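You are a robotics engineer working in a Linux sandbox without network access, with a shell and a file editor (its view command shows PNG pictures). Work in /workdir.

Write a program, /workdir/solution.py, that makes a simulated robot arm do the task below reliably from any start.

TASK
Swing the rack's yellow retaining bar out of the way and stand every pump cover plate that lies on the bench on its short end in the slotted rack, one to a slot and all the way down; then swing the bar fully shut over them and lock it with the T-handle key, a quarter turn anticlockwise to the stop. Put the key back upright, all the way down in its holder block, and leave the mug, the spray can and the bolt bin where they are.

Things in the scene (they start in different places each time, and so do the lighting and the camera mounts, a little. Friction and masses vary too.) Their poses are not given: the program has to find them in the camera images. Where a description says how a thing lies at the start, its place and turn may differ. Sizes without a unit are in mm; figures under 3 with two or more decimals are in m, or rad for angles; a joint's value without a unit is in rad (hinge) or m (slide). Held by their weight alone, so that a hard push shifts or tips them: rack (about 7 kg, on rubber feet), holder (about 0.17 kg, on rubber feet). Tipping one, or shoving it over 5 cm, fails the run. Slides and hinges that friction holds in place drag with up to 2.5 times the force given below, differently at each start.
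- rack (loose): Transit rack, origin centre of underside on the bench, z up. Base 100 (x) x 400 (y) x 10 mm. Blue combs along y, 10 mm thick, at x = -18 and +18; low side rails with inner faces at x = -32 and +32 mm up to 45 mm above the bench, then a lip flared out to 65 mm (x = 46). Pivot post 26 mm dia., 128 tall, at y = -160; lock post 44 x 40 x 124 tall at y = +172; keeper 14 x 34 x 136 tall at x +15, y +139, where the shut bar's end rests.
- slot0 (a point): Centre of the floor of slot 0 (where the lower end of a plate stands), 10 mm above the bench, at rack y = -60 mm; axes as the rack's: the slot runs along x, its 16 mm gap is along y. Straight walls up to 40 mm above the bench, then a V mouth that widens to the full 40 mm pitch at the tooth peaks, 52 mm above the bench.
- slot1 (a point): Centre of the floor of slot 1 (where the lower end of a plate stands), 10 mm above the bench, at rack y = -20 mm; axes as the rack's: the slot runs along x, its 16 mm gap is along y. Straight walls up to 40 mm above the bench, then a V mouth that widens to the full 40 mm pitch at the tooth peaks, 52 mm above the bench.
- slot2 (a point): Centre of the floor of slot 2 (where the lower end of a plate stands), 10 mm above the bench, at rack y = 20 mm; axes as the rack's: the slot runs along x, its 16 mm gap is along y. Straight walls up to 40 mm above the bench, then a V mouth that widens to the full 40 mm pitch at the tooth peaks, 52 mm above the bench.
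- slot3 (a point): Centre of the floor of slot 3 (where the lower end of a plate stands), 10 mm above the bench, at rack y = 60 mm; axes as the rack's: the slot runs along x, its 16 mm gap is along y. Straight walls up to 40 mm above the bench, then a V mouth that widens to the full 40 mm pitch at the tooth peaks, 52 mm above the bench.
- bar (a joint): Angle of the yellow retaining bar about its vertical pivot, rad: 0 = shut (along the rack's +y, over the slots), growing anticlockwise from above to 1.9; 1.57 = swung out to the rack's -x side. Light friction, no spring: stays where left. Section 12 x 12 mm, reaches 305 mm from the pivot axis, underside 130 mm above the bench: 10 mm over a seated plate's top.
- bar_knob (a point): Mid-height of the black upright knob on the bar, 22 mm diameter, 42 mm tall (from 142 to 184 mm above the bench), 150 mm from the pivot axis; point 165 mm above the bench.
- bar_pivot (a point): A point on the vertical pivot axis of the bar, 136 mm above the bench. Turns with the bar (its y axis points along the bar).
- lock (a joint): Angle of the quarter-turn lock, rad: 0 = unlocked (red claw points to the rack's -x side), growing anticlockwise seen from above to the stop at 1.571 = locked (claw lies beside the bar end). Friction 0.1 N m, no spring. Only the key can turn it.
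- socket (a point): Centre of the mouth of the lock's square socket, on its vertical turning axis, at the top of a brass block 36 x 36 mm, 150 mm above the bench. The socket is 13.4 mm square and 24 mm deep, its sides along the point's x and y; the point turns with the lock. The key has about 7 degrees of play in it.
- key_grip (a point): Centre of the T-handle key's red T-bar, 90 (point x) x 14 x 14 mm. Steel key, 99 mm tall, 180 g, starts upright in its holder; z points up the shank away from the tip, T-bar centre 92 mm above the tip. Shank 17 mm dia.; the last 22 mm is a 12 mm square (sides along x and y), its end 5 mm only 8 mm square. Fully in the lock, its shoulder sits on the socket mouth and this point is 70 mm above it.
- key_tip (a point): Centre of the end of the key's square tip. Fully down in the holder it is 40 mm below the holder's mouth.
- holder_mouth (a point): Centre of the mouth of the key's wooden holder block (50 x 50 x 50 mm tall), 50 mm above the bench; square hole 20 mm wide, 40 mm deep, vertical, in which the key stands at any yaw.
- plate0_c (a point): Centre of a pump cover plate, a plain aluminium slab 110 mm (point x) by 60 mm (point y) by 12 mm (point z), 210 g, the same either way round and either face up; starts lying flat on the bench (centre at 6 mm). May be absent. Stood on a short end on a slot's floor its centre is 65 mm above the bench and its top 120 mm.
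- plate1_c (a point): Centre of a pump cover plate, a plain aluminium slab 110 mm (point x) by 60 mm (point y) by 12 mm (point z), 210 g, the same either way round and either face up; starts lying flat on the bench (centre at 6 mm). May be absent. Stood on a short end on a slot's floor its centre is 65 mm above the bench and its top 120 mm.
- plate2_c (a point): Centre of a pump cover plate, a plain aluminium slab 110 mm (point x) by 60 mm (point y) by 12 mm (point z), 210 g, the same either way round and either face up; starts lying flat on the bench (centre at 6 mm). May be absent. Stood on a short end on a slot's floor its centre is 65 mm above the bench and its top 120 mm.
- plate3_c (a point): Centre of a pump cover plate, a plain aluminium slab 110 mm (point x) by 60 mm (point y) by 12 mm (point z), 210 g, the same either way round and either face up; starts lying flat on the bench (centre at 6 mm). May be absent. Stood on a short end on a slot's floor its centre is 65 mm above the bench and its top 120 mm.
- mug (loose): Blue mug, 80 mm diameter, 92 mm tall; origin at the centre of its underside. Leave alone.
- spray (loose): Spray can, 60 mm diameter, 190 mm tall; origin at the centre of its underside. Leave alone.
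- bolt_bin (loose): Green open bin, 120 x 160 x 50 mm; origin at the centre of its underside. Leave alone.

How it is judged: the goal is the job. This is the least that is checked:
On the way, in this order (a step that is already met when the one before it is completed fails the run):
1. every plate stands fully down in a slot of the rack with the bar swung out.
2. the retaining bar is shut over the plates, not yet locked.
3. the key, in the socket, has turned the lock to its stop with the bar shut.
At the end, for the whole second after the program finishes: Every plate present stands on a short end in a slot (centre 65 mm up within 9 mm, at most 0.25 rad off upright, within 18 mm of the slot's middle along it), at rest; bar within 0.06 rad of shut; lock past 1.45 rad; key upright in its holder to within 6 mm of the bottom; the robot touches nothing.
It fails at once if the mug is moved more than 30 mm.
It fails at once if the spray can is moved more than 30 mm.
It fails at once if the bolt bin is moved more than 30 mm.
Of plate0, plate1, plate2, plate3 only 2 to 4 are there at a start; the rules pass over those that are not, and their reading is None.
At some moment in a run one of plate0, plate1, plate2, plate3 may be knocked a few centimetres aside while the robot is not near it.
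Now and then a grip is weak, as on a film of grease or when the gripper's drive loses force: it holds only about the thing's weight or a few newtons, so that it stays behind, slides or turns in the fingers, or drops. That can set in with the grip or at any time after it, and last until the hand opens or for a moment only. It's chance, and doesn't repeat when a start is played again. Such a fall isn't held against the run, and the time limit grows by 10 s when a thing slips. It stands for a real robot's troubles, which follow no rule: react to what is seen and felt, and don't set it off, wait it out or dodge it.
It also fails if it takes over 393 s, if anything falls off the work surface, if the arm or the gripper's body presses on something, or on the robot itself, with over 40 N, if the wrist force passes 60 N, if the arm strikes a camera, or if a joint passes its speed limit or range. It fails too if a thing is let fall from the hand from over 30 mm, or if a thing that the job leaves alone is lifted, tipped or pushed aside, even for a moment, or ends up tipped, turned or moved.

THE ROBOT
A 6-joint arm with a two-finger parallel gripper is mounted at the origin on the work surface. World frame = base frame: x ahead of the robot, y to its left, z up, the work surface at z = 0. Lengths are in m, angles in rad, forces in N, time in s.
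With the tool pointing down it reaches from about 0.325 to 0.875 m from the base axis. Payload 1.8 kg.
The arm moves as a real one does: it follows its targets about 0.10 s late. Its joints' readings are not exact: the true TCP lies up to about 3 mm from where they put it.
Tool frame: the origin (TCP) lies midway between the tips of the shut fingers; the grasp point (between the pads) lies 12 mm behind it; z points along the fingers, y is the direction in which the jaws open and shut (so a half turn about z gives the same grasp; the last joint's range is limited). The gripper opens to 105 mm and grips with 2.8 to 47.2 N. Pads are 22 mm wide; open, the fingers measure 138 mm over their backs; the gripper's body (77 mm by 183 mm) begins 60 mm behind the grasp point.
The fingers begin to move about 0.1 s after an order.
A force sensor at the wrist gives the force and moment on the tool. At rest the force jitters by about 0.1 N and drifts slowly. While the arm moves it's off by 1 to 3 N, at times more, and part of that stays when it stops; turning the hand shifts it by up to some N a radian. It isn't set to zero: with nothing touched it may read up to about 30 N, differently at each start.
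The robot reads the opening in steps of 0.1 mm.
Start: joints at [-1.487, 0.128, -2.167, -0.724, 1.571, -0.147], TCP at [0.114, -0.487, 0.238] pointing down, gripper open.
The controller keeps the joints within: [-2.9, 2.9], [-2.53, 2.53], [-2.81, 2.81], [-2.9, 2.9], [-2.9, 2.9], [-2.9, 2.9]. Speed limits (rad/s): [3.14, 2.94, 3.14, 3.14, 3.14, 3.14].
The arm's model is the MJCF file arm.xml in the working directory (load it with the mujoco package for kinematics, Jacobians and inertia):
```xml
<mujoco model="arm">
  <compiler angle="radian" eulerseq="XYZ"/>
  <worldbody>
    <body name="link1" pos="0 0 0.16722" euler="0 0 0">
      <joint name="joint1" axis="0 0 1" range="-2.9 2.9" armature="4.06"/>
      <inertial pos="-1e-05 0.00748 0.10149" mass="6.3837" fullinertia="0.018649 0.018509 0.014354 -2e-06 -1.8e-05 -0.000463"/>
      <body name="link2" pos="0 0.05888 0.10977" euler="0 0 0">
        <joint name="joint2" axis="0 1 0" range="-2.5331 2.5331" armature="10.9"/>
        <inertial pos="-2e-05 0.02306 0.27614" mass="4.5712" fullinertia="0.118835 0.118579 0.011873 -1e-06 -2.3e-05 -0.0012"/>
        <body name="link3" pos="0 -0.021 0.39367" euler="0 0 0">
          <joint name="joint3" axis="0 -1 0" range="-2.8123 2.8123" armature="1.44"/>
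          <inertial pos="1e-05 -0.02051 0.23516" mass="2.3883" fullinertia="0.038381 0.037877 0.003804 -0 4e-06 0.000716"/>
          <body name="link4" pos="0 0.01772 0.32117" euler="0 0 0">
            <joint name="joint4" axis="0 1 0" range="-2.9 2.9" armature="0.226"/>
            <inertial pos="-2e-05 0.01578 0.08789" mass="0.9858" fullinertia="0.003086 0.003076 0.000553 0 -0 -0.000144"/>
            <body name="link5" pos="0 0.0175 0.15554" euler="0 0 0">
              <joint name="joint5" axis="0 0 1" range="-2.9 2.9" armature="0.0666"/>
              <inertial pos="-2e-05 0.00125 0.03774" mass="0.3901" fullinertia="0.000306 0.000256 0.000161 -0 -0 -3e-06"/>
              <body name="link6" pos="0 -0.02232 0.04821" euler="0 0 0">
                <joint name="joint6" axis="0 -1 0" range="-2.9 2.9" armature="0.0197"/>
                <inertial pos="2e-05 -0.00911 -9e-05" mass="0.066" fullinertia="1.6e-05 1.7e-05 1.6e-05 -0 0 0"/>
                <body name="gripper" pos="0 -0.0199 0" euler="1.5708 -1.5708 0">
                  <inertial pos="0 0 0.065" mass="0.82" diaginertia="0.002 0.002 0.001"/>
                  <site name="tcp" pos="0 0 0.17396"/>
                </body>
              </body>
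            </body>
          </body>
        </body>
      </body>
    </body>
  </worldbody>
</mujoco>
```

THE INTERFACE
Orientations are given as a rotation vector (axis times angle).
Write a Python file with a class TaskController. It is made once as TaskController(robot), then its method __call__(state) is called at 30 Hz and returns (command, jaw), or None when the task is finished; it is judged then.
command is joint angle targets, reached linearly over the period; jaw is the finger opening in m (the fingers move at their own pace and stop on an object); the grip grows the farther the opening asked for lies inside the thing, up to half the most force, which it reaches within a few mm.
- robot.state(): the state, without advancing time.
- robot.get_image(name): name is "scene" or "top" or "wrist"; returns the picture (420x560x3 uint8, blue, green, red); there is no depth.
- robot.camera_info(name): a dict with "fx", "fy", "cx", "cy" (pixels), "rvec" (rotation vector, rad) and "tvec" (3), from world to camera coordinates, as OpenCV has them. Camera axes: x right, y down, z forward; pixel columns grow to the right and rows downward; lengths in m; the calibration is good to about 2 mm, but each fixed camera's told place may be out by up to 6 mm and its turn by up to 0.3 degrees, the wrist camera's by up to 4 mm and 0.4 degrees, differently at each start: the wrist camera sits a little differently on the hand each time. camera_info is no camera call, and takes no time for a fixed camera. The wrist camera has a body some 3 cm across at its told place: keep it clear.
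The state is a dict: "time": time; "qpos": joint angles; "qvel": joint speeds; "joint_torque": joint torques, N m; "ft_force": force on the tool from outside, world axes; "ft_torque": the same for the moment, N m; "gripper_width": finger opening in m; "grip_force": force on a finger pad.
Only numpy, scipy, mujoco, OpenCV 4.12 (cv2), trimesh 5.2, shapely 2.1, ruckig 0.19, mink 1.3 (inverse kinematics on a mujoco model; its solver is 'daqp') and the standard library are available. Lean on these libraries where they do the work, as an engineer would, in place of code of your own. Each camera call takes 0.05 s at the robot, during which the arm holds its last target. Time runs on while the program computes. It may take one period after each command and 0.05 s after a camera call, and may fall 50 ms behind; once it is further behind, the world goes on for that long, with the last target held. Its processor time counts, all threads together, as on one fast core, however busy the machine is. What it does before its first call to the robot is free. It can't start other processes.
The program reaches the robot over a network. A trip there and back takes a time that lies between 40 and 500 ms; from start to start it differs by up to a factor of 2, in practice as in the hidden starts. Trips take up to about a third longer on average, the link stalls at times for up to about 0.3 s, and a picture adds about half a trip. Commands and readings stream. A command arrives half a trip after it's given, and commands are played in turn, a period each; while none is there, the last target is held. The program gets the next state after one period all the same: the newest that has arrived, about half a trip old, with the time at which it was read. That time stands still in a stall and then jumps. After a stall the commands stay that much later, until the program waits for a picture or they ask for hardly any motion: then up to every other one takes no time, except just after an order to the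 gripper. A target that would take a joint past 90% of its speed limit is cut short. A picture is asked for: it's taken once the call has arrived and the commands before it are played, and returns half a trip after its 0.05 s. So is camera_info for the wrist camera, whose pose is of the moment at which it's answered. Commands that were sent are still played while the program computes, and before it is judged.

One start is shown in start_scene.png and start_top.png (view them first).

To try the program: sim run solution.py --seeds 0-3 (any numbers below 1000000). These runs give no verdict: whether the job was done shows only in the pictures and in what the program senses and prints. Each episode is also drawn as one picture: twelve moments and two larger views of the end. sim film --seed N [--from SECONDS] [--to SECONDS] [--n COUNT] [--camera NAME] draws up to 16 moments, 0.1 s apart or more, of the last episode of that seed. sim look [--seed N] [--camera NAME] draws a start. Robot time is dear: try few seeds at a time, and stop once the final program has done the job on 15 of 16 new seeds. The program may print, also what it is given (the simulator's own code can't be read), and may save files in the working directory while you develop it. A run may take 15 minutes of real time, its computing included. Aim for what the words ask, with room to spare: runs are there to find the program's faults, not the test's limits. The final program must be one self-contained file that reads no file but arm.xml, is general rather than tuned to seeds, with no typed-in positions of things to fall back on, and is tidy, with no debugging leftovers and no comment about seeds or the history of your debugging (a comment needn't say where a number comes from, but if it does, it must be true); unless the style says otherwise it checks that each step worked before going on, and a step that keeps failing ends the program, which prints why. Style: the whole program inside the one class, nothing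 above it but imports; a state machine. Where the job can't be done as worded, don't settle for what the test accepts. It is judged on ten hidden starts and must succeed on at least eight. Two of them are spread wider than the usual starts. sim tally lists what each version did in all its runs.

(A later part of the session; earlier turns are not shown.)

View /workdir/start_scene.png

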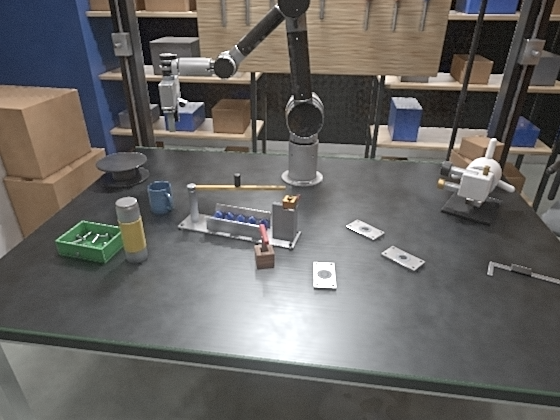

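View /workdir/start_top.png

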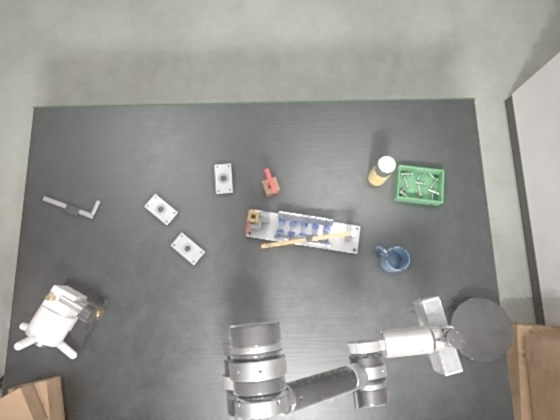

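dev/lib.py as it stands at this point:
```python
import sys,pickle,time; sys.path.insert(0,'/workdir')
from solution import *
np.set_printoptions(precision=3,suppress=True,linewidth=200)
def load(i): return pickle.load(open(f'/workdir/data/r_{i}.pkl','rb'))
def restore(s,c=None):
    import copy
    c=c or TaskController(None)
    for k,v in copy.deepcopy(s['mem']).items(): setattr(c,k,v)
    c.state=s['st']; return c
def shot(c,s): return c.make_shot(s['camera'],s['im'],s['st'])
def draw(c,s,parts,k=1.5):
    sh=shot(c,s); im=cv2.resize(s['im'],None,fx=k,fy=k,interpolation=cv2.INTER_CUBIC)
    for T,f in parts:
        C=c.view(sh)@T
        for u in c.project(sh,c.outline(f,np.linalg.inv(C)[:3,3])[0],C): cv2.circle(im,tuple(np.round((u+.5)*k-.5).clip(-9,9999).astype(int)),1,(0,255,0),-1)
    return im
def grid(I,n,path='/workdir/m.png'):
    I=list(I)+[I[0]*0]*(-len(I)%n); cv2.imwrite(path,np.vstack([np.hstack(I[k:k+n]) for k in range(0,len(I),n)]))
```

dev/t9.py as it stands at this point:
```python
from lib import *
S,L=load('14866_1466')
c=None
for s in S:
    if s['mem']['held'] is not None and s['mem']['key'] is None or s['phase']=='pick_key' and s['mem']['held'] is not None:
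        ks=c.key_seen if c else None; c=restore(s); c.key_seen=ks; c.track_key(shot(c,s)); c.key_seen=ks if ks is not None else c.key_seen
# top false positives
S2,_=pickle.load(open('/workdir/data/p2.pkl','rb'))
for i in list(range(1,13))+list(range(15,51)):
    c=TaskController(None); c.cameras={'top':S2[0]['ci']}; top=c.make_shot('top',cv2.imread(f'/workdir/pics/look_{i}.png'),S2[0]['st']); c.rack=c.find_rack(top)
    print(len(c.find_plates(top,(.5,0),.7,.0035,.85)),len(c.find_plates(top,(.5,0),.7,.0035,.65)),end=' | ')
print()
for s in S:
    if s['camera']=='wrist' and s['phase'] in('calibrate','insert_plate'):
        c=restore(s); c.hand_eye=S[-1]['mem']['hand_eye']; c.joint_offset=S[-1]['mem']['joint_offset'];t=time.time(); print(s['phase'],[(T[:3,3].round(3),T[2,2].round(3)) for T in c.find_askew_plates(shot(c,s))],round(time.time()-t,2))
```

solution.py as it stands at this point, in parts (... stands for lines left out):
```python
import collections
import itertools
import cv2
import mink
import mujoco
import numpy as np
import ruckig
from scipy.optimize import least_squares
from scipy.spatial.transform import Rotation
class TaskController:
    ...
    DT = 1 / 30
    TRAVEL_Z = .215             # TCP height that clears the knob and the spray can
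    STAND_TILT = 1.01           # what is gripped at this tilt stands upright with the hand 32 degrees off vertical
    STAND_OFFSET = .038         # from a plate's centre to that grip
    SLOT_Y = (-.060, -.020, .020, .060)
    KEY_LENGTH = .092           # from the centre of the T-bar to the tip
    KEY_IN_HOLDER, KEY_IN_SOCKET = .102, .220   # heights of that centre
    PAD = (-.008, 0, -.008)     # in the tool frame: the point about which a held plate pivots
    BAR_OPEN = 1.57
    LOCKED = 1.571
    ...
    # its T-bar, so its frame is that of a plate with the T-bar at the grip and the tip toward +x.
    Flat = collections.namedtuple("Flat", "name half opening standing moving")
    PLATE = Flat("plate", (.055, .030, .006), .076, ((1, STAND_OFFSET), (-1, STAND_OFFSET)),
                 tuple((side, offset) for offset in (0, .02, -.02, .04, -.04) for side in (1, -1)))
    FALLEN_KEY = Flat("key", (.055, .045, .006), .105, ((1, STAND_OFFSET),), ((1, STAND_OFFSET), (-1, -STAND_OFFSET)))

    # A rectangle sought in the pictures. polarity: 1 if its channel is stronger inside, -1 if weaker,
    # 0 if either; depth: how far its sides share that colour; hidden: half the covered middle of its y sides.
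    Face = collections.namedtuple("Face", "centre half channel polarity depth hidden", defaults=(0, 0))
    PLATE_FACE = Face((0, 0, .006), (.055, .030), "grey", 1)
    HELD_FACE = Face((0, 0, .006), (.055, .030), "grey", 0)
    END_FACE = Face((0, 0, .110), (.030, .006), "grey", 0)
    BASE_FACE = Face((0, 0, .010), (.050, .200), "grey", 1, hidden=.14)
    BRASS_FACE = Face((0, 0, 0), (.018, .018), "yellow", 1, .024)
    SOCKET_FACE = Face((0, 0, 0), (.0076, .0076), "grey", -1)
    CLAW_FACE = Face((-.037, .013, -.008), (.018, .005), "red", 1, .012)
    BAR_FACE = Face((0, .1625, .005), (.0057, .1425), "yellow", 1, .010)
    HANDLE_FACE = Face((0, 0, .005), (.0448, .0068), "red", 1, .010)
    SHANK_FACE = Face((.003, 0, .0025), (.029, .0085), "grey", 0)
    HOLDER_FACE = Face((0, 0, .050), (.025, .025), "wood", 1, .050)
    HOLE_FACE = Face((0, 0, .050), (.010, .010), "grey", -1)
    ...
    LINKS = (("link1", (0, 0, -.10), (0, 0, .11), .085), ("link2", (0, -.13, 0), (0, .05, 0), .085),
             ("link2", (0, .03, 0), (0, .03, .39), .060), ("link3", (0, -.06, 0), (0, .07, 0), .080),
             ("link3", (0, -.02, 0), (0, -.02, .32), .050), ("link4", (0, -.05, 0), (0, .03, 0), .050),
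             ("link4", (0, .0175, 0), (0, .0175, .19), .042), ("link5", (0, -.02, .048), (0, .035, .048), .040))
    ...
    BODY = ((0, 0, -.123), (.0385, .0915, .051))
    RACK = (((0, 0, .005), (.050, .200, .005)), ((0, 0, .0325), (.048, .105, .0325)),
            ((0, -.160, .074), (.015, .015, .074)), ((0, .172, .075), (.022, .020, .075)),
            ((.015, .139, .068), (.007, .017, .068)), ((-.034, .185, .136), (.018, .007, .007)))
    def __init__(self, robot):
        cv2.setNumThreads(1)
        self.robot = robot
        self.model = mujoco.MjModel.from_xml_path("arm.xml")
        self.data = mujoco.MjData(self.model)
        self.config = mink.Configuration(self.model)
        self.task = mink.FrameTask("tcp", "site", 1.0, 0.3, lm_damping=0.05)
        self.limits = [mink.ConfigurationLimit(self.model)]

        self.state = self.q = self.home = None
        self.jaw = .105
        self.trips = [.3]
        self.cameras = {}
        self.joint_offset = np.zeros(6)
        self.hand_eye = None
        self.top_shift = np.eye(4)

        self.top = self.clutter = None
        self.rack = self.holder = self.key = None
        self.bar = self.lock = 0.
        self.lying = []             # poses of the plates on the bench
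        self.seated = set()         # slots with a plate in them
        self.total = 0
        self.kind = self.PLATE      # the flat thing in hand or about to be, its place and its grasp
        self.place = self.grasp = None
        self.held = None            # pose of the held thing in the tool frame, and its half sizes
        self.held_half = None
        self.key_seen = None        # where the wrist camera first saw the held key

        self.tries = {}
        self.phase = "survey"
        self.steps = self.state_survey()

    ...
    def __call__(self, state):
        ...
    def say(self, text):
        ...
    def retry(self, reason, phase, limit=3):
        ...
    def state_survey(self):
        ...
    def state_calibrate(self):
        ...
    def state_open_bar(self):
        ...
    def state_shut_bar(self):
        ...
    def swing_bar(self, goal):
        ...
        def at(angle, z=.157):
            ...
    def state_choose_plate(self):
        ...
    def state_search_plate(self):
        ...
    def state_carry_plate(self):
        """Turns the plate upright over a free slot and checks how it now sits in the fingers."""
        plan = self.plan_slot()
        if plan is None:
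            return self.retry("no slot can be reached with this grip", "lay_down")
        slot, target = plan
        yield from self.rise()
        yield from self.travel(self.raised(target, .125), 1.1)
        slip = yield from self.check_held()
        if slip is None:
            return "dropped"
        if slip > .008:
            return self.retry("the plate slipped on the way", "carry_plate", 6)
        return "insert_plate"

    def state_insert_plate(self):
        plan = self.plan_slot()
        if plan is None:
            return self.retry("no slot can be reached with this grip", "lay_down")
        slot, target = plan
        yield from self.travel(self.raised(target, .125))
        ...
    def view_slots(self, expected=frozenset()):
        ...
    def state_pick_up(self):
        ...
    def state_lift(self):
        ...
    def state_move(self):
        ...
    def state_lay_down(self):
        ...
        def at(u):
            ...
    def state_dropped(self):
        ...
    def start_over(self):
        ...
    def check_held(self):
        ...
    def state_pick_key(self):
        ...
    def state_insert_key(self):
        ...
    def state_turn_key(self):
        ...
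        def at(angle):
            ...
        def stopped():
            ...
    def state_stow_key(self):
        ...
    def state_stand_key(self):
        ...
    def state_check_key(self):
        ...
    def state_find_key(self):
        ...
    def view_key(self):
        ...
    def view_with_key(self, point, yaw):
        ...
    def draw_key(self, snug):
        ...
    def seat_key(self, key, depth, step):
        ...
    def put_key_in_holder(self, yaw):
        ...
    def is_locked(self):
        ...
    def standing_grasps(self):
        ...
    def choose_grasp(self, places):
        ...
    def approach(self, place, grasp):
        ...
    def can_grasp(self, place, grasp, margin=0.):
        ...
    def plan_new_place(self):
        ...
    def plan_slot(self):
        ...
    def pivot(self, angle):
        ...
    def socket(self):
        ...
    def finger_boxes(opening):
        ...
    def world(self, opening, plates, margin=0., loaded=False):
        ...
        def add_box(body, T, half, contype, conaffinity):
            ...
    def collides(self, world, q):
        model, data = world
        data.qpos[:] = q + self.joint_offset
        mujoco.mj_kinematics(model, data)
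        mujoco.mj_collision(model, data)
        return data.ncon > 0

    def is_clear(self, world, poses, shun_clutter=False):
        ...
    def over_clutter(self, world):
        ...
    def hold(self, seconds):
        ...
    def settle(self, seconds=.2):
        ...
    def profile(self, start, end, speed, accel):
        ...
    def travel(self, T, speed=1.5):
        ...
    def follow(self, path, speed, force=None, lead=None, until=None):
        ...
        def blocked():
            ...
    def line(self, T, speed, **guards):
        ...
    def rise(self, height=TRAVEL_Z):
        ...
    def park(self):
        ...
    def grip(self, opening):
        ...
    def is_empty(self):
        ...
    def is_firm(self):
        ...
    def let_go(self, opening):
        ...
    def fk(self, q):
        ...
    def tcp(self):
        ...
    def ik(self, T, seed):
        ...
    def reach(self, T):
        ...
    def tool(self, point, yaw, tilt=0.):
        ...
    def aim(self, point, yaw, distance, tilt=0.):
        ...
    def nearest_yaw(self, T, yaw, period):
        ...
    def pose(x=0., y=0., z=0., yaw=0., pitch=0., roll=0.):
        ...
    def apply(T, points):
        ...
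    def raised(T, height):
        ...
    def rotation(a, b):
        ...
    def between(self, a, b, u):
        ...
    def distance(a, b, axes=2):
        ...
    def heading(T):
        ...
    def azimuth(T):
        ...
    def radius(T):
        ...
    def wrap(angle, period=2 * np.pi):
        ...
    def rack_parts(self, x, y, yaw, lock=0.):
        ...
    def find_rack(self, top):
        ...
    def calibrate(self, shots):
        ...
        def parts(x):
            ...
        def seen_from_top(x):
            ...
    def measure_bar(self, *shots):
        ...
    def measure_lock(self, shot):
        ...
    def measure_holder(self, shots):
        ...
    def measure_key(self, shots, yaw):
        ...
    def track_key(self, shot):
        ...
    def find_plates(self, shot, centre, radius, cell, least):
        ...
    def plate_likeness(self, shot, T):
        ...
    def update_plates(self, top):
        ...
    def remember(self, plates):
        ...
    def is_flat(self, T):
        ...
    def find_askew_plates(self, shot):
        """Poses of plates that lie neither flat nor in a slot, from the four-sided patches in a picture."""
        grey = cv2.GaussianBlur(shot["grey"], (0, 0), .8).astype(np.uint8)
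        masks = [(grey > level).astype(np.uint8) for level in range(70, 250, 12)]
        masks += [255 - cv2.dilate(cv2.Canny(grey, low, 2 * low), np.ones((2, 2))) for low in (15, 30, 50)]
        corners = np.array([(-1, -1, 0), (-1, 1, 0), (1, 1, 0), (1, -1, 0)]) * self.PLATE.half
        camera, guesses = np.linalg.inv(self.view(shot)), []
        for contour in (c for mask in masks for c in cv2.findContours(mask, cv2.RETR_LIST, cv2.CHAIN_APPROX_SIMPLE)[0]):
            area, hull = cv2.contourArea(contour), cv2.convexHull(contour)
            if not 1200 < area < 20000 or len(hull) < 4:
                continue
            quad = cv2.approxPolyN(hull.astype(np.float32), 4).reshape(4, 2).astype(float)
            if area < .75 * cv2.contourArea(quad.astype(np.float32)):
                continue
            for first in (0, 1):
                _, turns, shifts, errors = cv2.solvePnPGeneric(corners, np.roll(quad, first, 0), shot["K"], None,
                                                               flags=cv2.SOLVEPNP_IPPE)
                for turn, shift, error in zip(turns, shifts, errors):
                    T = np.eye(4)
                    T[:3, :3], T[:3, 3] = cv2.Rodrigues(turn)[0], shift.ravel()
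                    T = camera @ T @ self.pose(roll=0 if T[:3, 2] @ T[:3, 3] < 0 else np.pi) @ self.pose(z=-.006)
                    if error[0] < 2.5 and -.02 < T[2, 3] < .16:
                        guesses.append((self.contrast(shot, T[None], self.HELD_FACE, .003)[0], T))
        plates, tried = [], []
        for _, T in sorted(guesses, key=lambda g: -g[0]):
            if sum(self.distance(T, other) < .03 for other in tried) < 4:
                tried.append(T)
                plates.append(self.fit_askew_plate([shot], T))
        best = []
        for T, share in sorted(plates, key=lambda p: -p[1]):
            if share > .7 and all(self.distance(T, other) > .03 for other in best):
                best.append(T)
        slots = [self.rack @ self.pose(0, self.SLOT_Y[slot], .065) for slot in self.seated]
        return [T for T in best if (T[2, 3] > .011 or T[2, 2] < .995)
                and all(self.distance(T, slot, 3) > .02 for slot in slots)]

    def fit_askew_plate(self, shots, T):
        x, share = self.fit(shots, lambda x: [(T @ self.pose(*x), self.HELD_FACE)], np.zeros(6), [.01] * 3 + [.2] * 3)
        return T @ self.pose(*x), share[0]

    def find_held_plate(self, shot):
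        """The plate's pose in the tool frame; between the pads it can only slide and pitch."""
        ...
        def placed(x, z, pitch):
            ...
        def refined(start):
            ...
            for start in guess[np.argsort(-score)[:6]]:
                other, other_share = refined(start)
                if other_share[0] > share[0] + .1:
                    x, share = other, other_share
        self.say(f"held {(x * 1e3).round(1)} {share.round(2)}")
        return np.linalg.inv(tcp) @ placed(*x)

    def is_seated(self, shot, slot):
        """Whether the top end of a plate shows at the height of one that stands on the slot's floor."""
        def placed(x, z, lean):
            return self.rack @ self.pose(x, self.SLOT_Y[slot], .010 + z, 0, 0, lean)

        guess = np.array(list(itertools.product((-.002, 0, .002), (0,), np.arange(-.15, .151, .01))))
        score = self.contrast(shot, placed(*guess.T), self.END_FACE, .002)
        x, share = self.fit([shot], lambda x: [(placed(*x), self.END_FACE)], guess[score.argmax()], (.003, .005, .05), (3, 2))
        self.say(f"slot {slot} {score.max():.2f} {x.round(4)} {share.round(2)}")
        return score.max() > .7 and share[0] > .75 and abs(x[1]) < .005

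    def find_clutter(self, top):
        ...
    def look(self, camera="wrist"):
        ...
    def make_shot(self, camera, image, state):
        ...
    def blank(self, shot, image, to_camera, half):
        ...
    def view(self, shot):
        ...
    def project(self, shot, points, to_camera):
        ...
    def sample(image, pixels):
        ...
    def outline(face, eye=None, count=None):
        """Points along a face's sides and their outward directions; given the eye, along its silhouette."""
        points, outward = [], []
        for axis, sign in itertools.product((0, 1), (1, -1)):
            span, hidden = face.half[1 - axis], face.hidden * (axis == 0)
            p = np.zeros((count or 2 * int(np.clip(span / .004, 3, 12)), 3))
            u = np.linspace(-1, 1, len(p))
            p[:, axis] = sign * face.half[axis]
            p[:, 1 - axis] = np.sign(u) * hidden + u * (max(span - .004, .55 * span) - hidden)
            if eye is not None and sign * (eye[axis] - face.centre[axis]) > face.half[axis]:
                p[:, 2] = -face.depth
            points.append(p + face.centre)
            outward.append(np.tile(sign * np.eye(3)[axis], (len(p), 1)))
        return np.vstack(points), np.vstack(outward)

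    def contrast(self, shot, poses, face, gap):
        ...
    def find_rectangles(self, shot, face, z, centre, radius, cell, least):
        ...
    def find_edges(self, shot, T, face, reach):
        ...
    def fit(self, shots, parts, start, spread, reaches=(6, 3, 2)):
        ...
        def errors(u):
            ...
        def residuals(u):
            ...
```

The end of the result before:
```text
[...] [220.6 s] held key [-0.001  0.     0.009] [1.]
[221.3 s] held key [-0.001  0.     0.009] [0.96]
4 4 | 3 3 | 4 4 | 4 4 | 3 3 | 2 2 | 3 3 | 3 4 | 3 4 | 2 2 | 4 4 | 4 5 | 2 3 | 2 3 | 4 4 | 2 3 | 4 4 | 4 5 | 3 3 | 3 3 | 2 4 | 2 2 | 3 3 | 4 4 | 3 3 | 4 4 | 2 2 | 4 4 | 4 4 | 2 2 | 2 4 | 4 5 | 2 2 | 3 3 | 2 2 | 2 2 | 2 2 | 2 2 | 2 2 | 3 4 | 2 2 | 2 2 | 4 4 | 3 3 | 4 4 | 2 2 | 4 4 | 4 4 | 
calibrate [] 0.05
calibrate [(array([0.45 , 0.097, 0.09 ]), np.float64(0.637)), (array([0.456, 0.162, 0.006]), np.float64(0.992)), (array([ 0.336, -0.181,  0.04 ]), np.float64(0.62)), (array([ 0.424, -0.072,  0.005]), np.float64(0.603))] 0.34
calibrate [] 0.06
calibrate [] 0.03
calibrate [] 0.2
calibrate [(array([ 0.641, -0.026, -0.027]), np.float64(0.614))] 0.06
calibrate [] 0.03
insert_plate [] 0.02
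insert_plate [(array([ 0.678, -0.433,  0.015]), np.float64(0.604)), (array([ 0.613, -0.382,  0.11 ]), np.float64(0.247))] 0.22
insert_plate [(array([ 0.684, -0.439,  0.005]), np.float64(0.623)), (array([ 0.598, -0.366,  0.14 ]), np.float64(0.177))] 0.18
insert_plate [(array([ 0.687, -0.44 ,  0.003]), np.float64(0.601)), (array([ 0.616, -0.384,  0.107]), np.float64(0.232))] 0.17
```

```bash
cd /workdir; cat > dev/t10.py <<'E'
from lib import *
S,L=load('14866_1466'); I=[]
for s in S:
    if s['phase'] in('lift_plate','carry_plate'):
        c=restore(s); sh=shot(c,s); T=c.fk(sh['q'])@c.find_held_plate(sh)
        W=sh['K']@((c.view(sh)@T@c.pose(-.06,-.035,.006))[:3,[0,1,3]]*[.00025,.00025,1])
        I.append(cv2.warpPerspective(s['im'],W,(480,280),flags=cv2.INTER_LINEAR|cv2.WARP_INVERSE_MAP))
grid(I[:9],3)
E
python dev/t10.py >/dev/null
```

View /workdir/m.png

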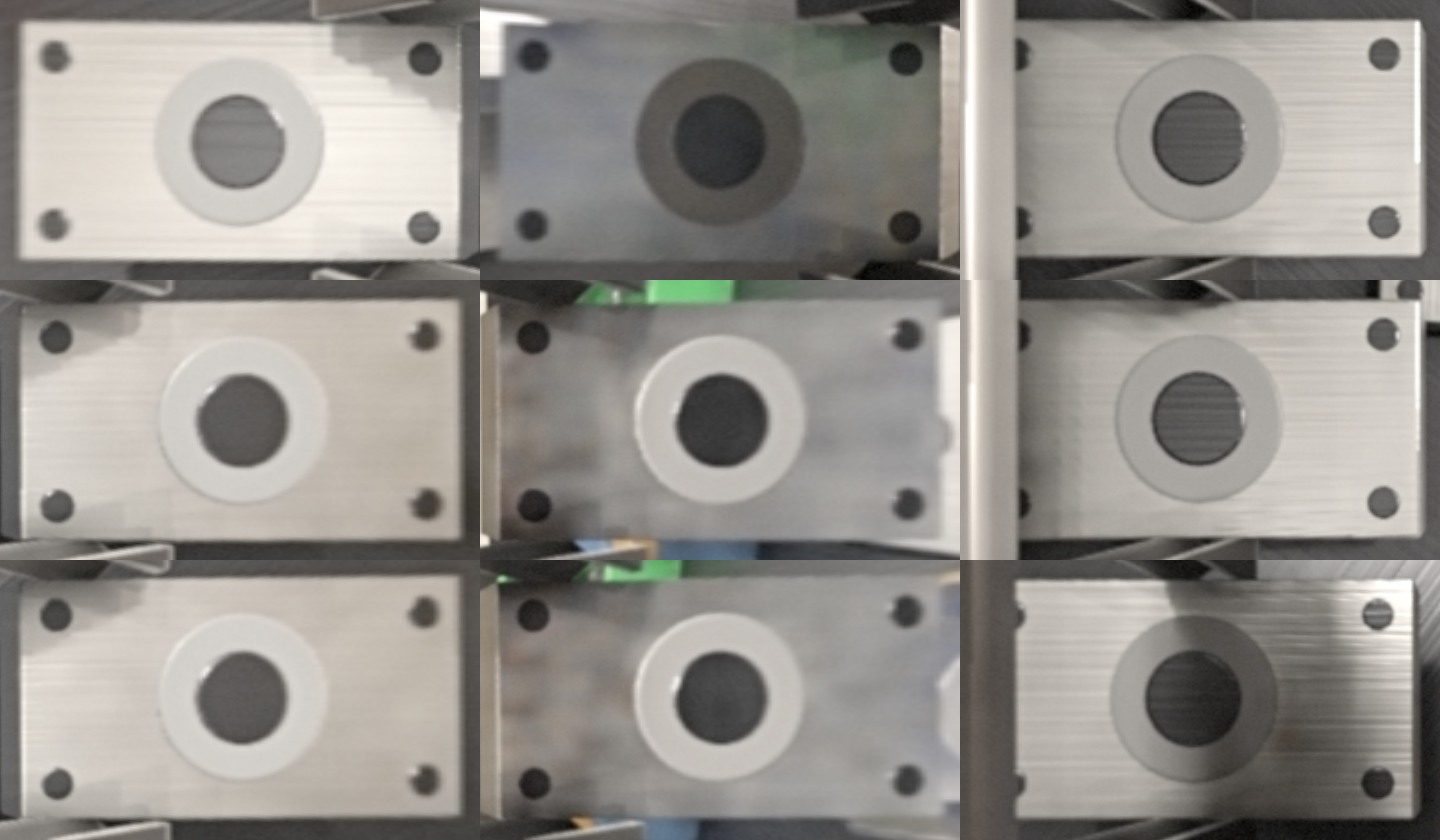

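```bash
cd /workdir; cat > dev/ed.py <<'E'
s=open('/workdir/solution.py').read()
def sub(a,b,new):
    global s
    i=s.index(a); j=s.index(b,i); s=s[:i]+new+s[j:]
def rep(a,b):
    global s
    assert a in s,a
    s=s.replace(a,b)
def save(): open('/workdir/solution.py','w').write(s)
E
cd dev; python - <<'E'
from ed import *
rep('''hidden: half the covered middle of its y sides.
    Face = collections.namedtuple("Face", "centre half channel polarity depth hidden", defaults=(0, 0))''','''hidden: half the covered middle of its y sides;
    # circles: (x, y, radius) of round marks that are sought in place of the rectangle.
    Face = collections.namedtuple("Face", "centre half channel polarity depth hidden circles", defaults=(0, 0, ()))''')
rep('''    END_FACE =''','''    PLATE_MARKS = Face((0, 0, .006), None, "grey", -1, circles=(
        (0, 0, .0115), (.046, .021, .004), (.046, -.021, .004), (-.046, .021, .004), (-.046, -.021, .004)))
    END_FACE =''')
rep('''        points, outward = [], []
        for axis''','''        if face.circles:
            angles = np.arange(12) * np.pi / 6
            ring = np.c_[np.cos(angles), np.sin(angles), 0 * angles]
            points = np.vstack([ring * radius + (x, y, 0) for x, y, radius in face.circles])
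            return points + face.centre, np.tile(ring, (len(face.circles), 1))
        points, outward = [], []
        for axis''')
sub("    def fit_askew_plate(","    def is_seated",'''    def plate_parts(self, T):
        return [(T, self.PLATE_MARKS), (T, self.HELD_FACE)]

    def fit_askew_plate(self, shots, T):
        """A plate's pose with all six freedoms, and the share of its marks that are seen there."""
        x, share = self.fit(shots, lambda x: self.plate_parts(T @ self.pose(*x)), np.zeros(6), [.01] * 3 + [.2] * 3)
        T = T @ self.pose(*x)
        return T, min(share[0], 2 * max(self.contrast(shot, T[None], self.PLATE_MARKS, .002)[0] for shot in shots))

    def find_held_plate(self, shot):
        """The plate's pose in the tool frame; between the pads it can only slide and pitch."""
        tcp, pad = self.fk(shot["q"]), self.pose(*self.PAD)
        rest = np.linalg.inv(pad) @ self.held

        def parts(x):
            return self.plate_parts(tcp @ pad @ self.pose(x[0], 0, x[1], 0, x[2]) @ rest)

        def refined(start):
            x, share = self.fit([shot], parts, start, (.002, .002, .03), (4, 2))
            return x, share.mean()

        x, share = refined((0, 0, 0))
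        if share < .7:
            shifts = np.arange(-.024, .025, .003)
            guess = np.array(list(itertools.product(shifts, shifts, np.arange(-1.7, 1.7, .03))))
            score = self.contrast(shot, parts(guess.T)[0][0], self.PLATE_MARKS, .002)
            for start in guess[np.argsort(-score)[:6]]:
                other, other_share = refined(start)
                if other_share > share + .1:
                    x, share = other, other_share
        self.say(f"held {(x * 1e3).round(1)} {share.round(2)}")
        return np.linalg.inv(tcp) @ parts(x)[0][0]

''')
rep("guesses.append((self.contrast(shot, T[None], self.HELD_FACE, .003)[0], T))","guesses.append((self.contrast(shot, T[None], self.PLATE_MARKS, .003)[0], T))")
rep("if share > .7 and all(self.distance(T, other)","if share > .65 and all(self.distance(T, other)")
rep("(T[2, 3] > .011 or T[2, 2] < .995)\n                and all(","not self.is_flat(T) and all(")
save()
E
cat > t9.py <<'E'
from lib import *
S,L=load('14866_1466')
for s in S:
    if s['camera']=='wrist' and s['phase'] in('calibrate','insert_plate','pick_plate'):
        c=restore(s); c.hand_eye=S[-1]['mem']['hand_eye']; c.joint_offset=S[-1]['mem']['joint_offset'];t=time.time(); c.is_flat=lambda T:False; print(s['phase'],[(T[:3,3].round(3),T[2,2].round(3)) for T in c.find_askew_plates(shot(c,s))],round(time.time()-t,2))
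    if s['phase'] in('lift_plate','carry_plate'):
        c=restore(s); c.find_held_plate(shot(c,s)); c.held=c.pose(-.008,0,-.008)@c.pose(.006,0,-.004,0,.7)@c.pose(.008,0,.008)@c.held; t=time.time(); c.find_held_plate(shot(c,s)); print(time.time()-t)
E
python t9.py
```

```text
Traceback (most recent call last):
  File "/workdir/dev/t9.py", line 5, in <module>
    c=restore(s); c.hand_eye=S[-1]['mem']['hand_eye']; c.joint_offset=S[-1]['mem']['joint_offset'];t=time.time(); c.is_flat=lambda T:False; print(s['phase'],[(T[:3,3].round(3),T[2,2].round(3)) for T in c.find_askew_plates(shot(c,s))],round(time.time()-t,2))
  File "/workdir/dev/lib.py", line 7, in restore
    c=c or TaskController(None)
           ~~~~~~~~~~~~~~^^^^^^
  File "/workdir/solution.py", line 72, in __init__
    self.model = mujoco.MjModel.from_xml_path("arm.xml")
                 ~~~~~~~~~~~~~~~~~~~~~~~~~~~~^^^^^^^^^^^
ValueError: ParseXML: Error opening file 'arm.xml'
```

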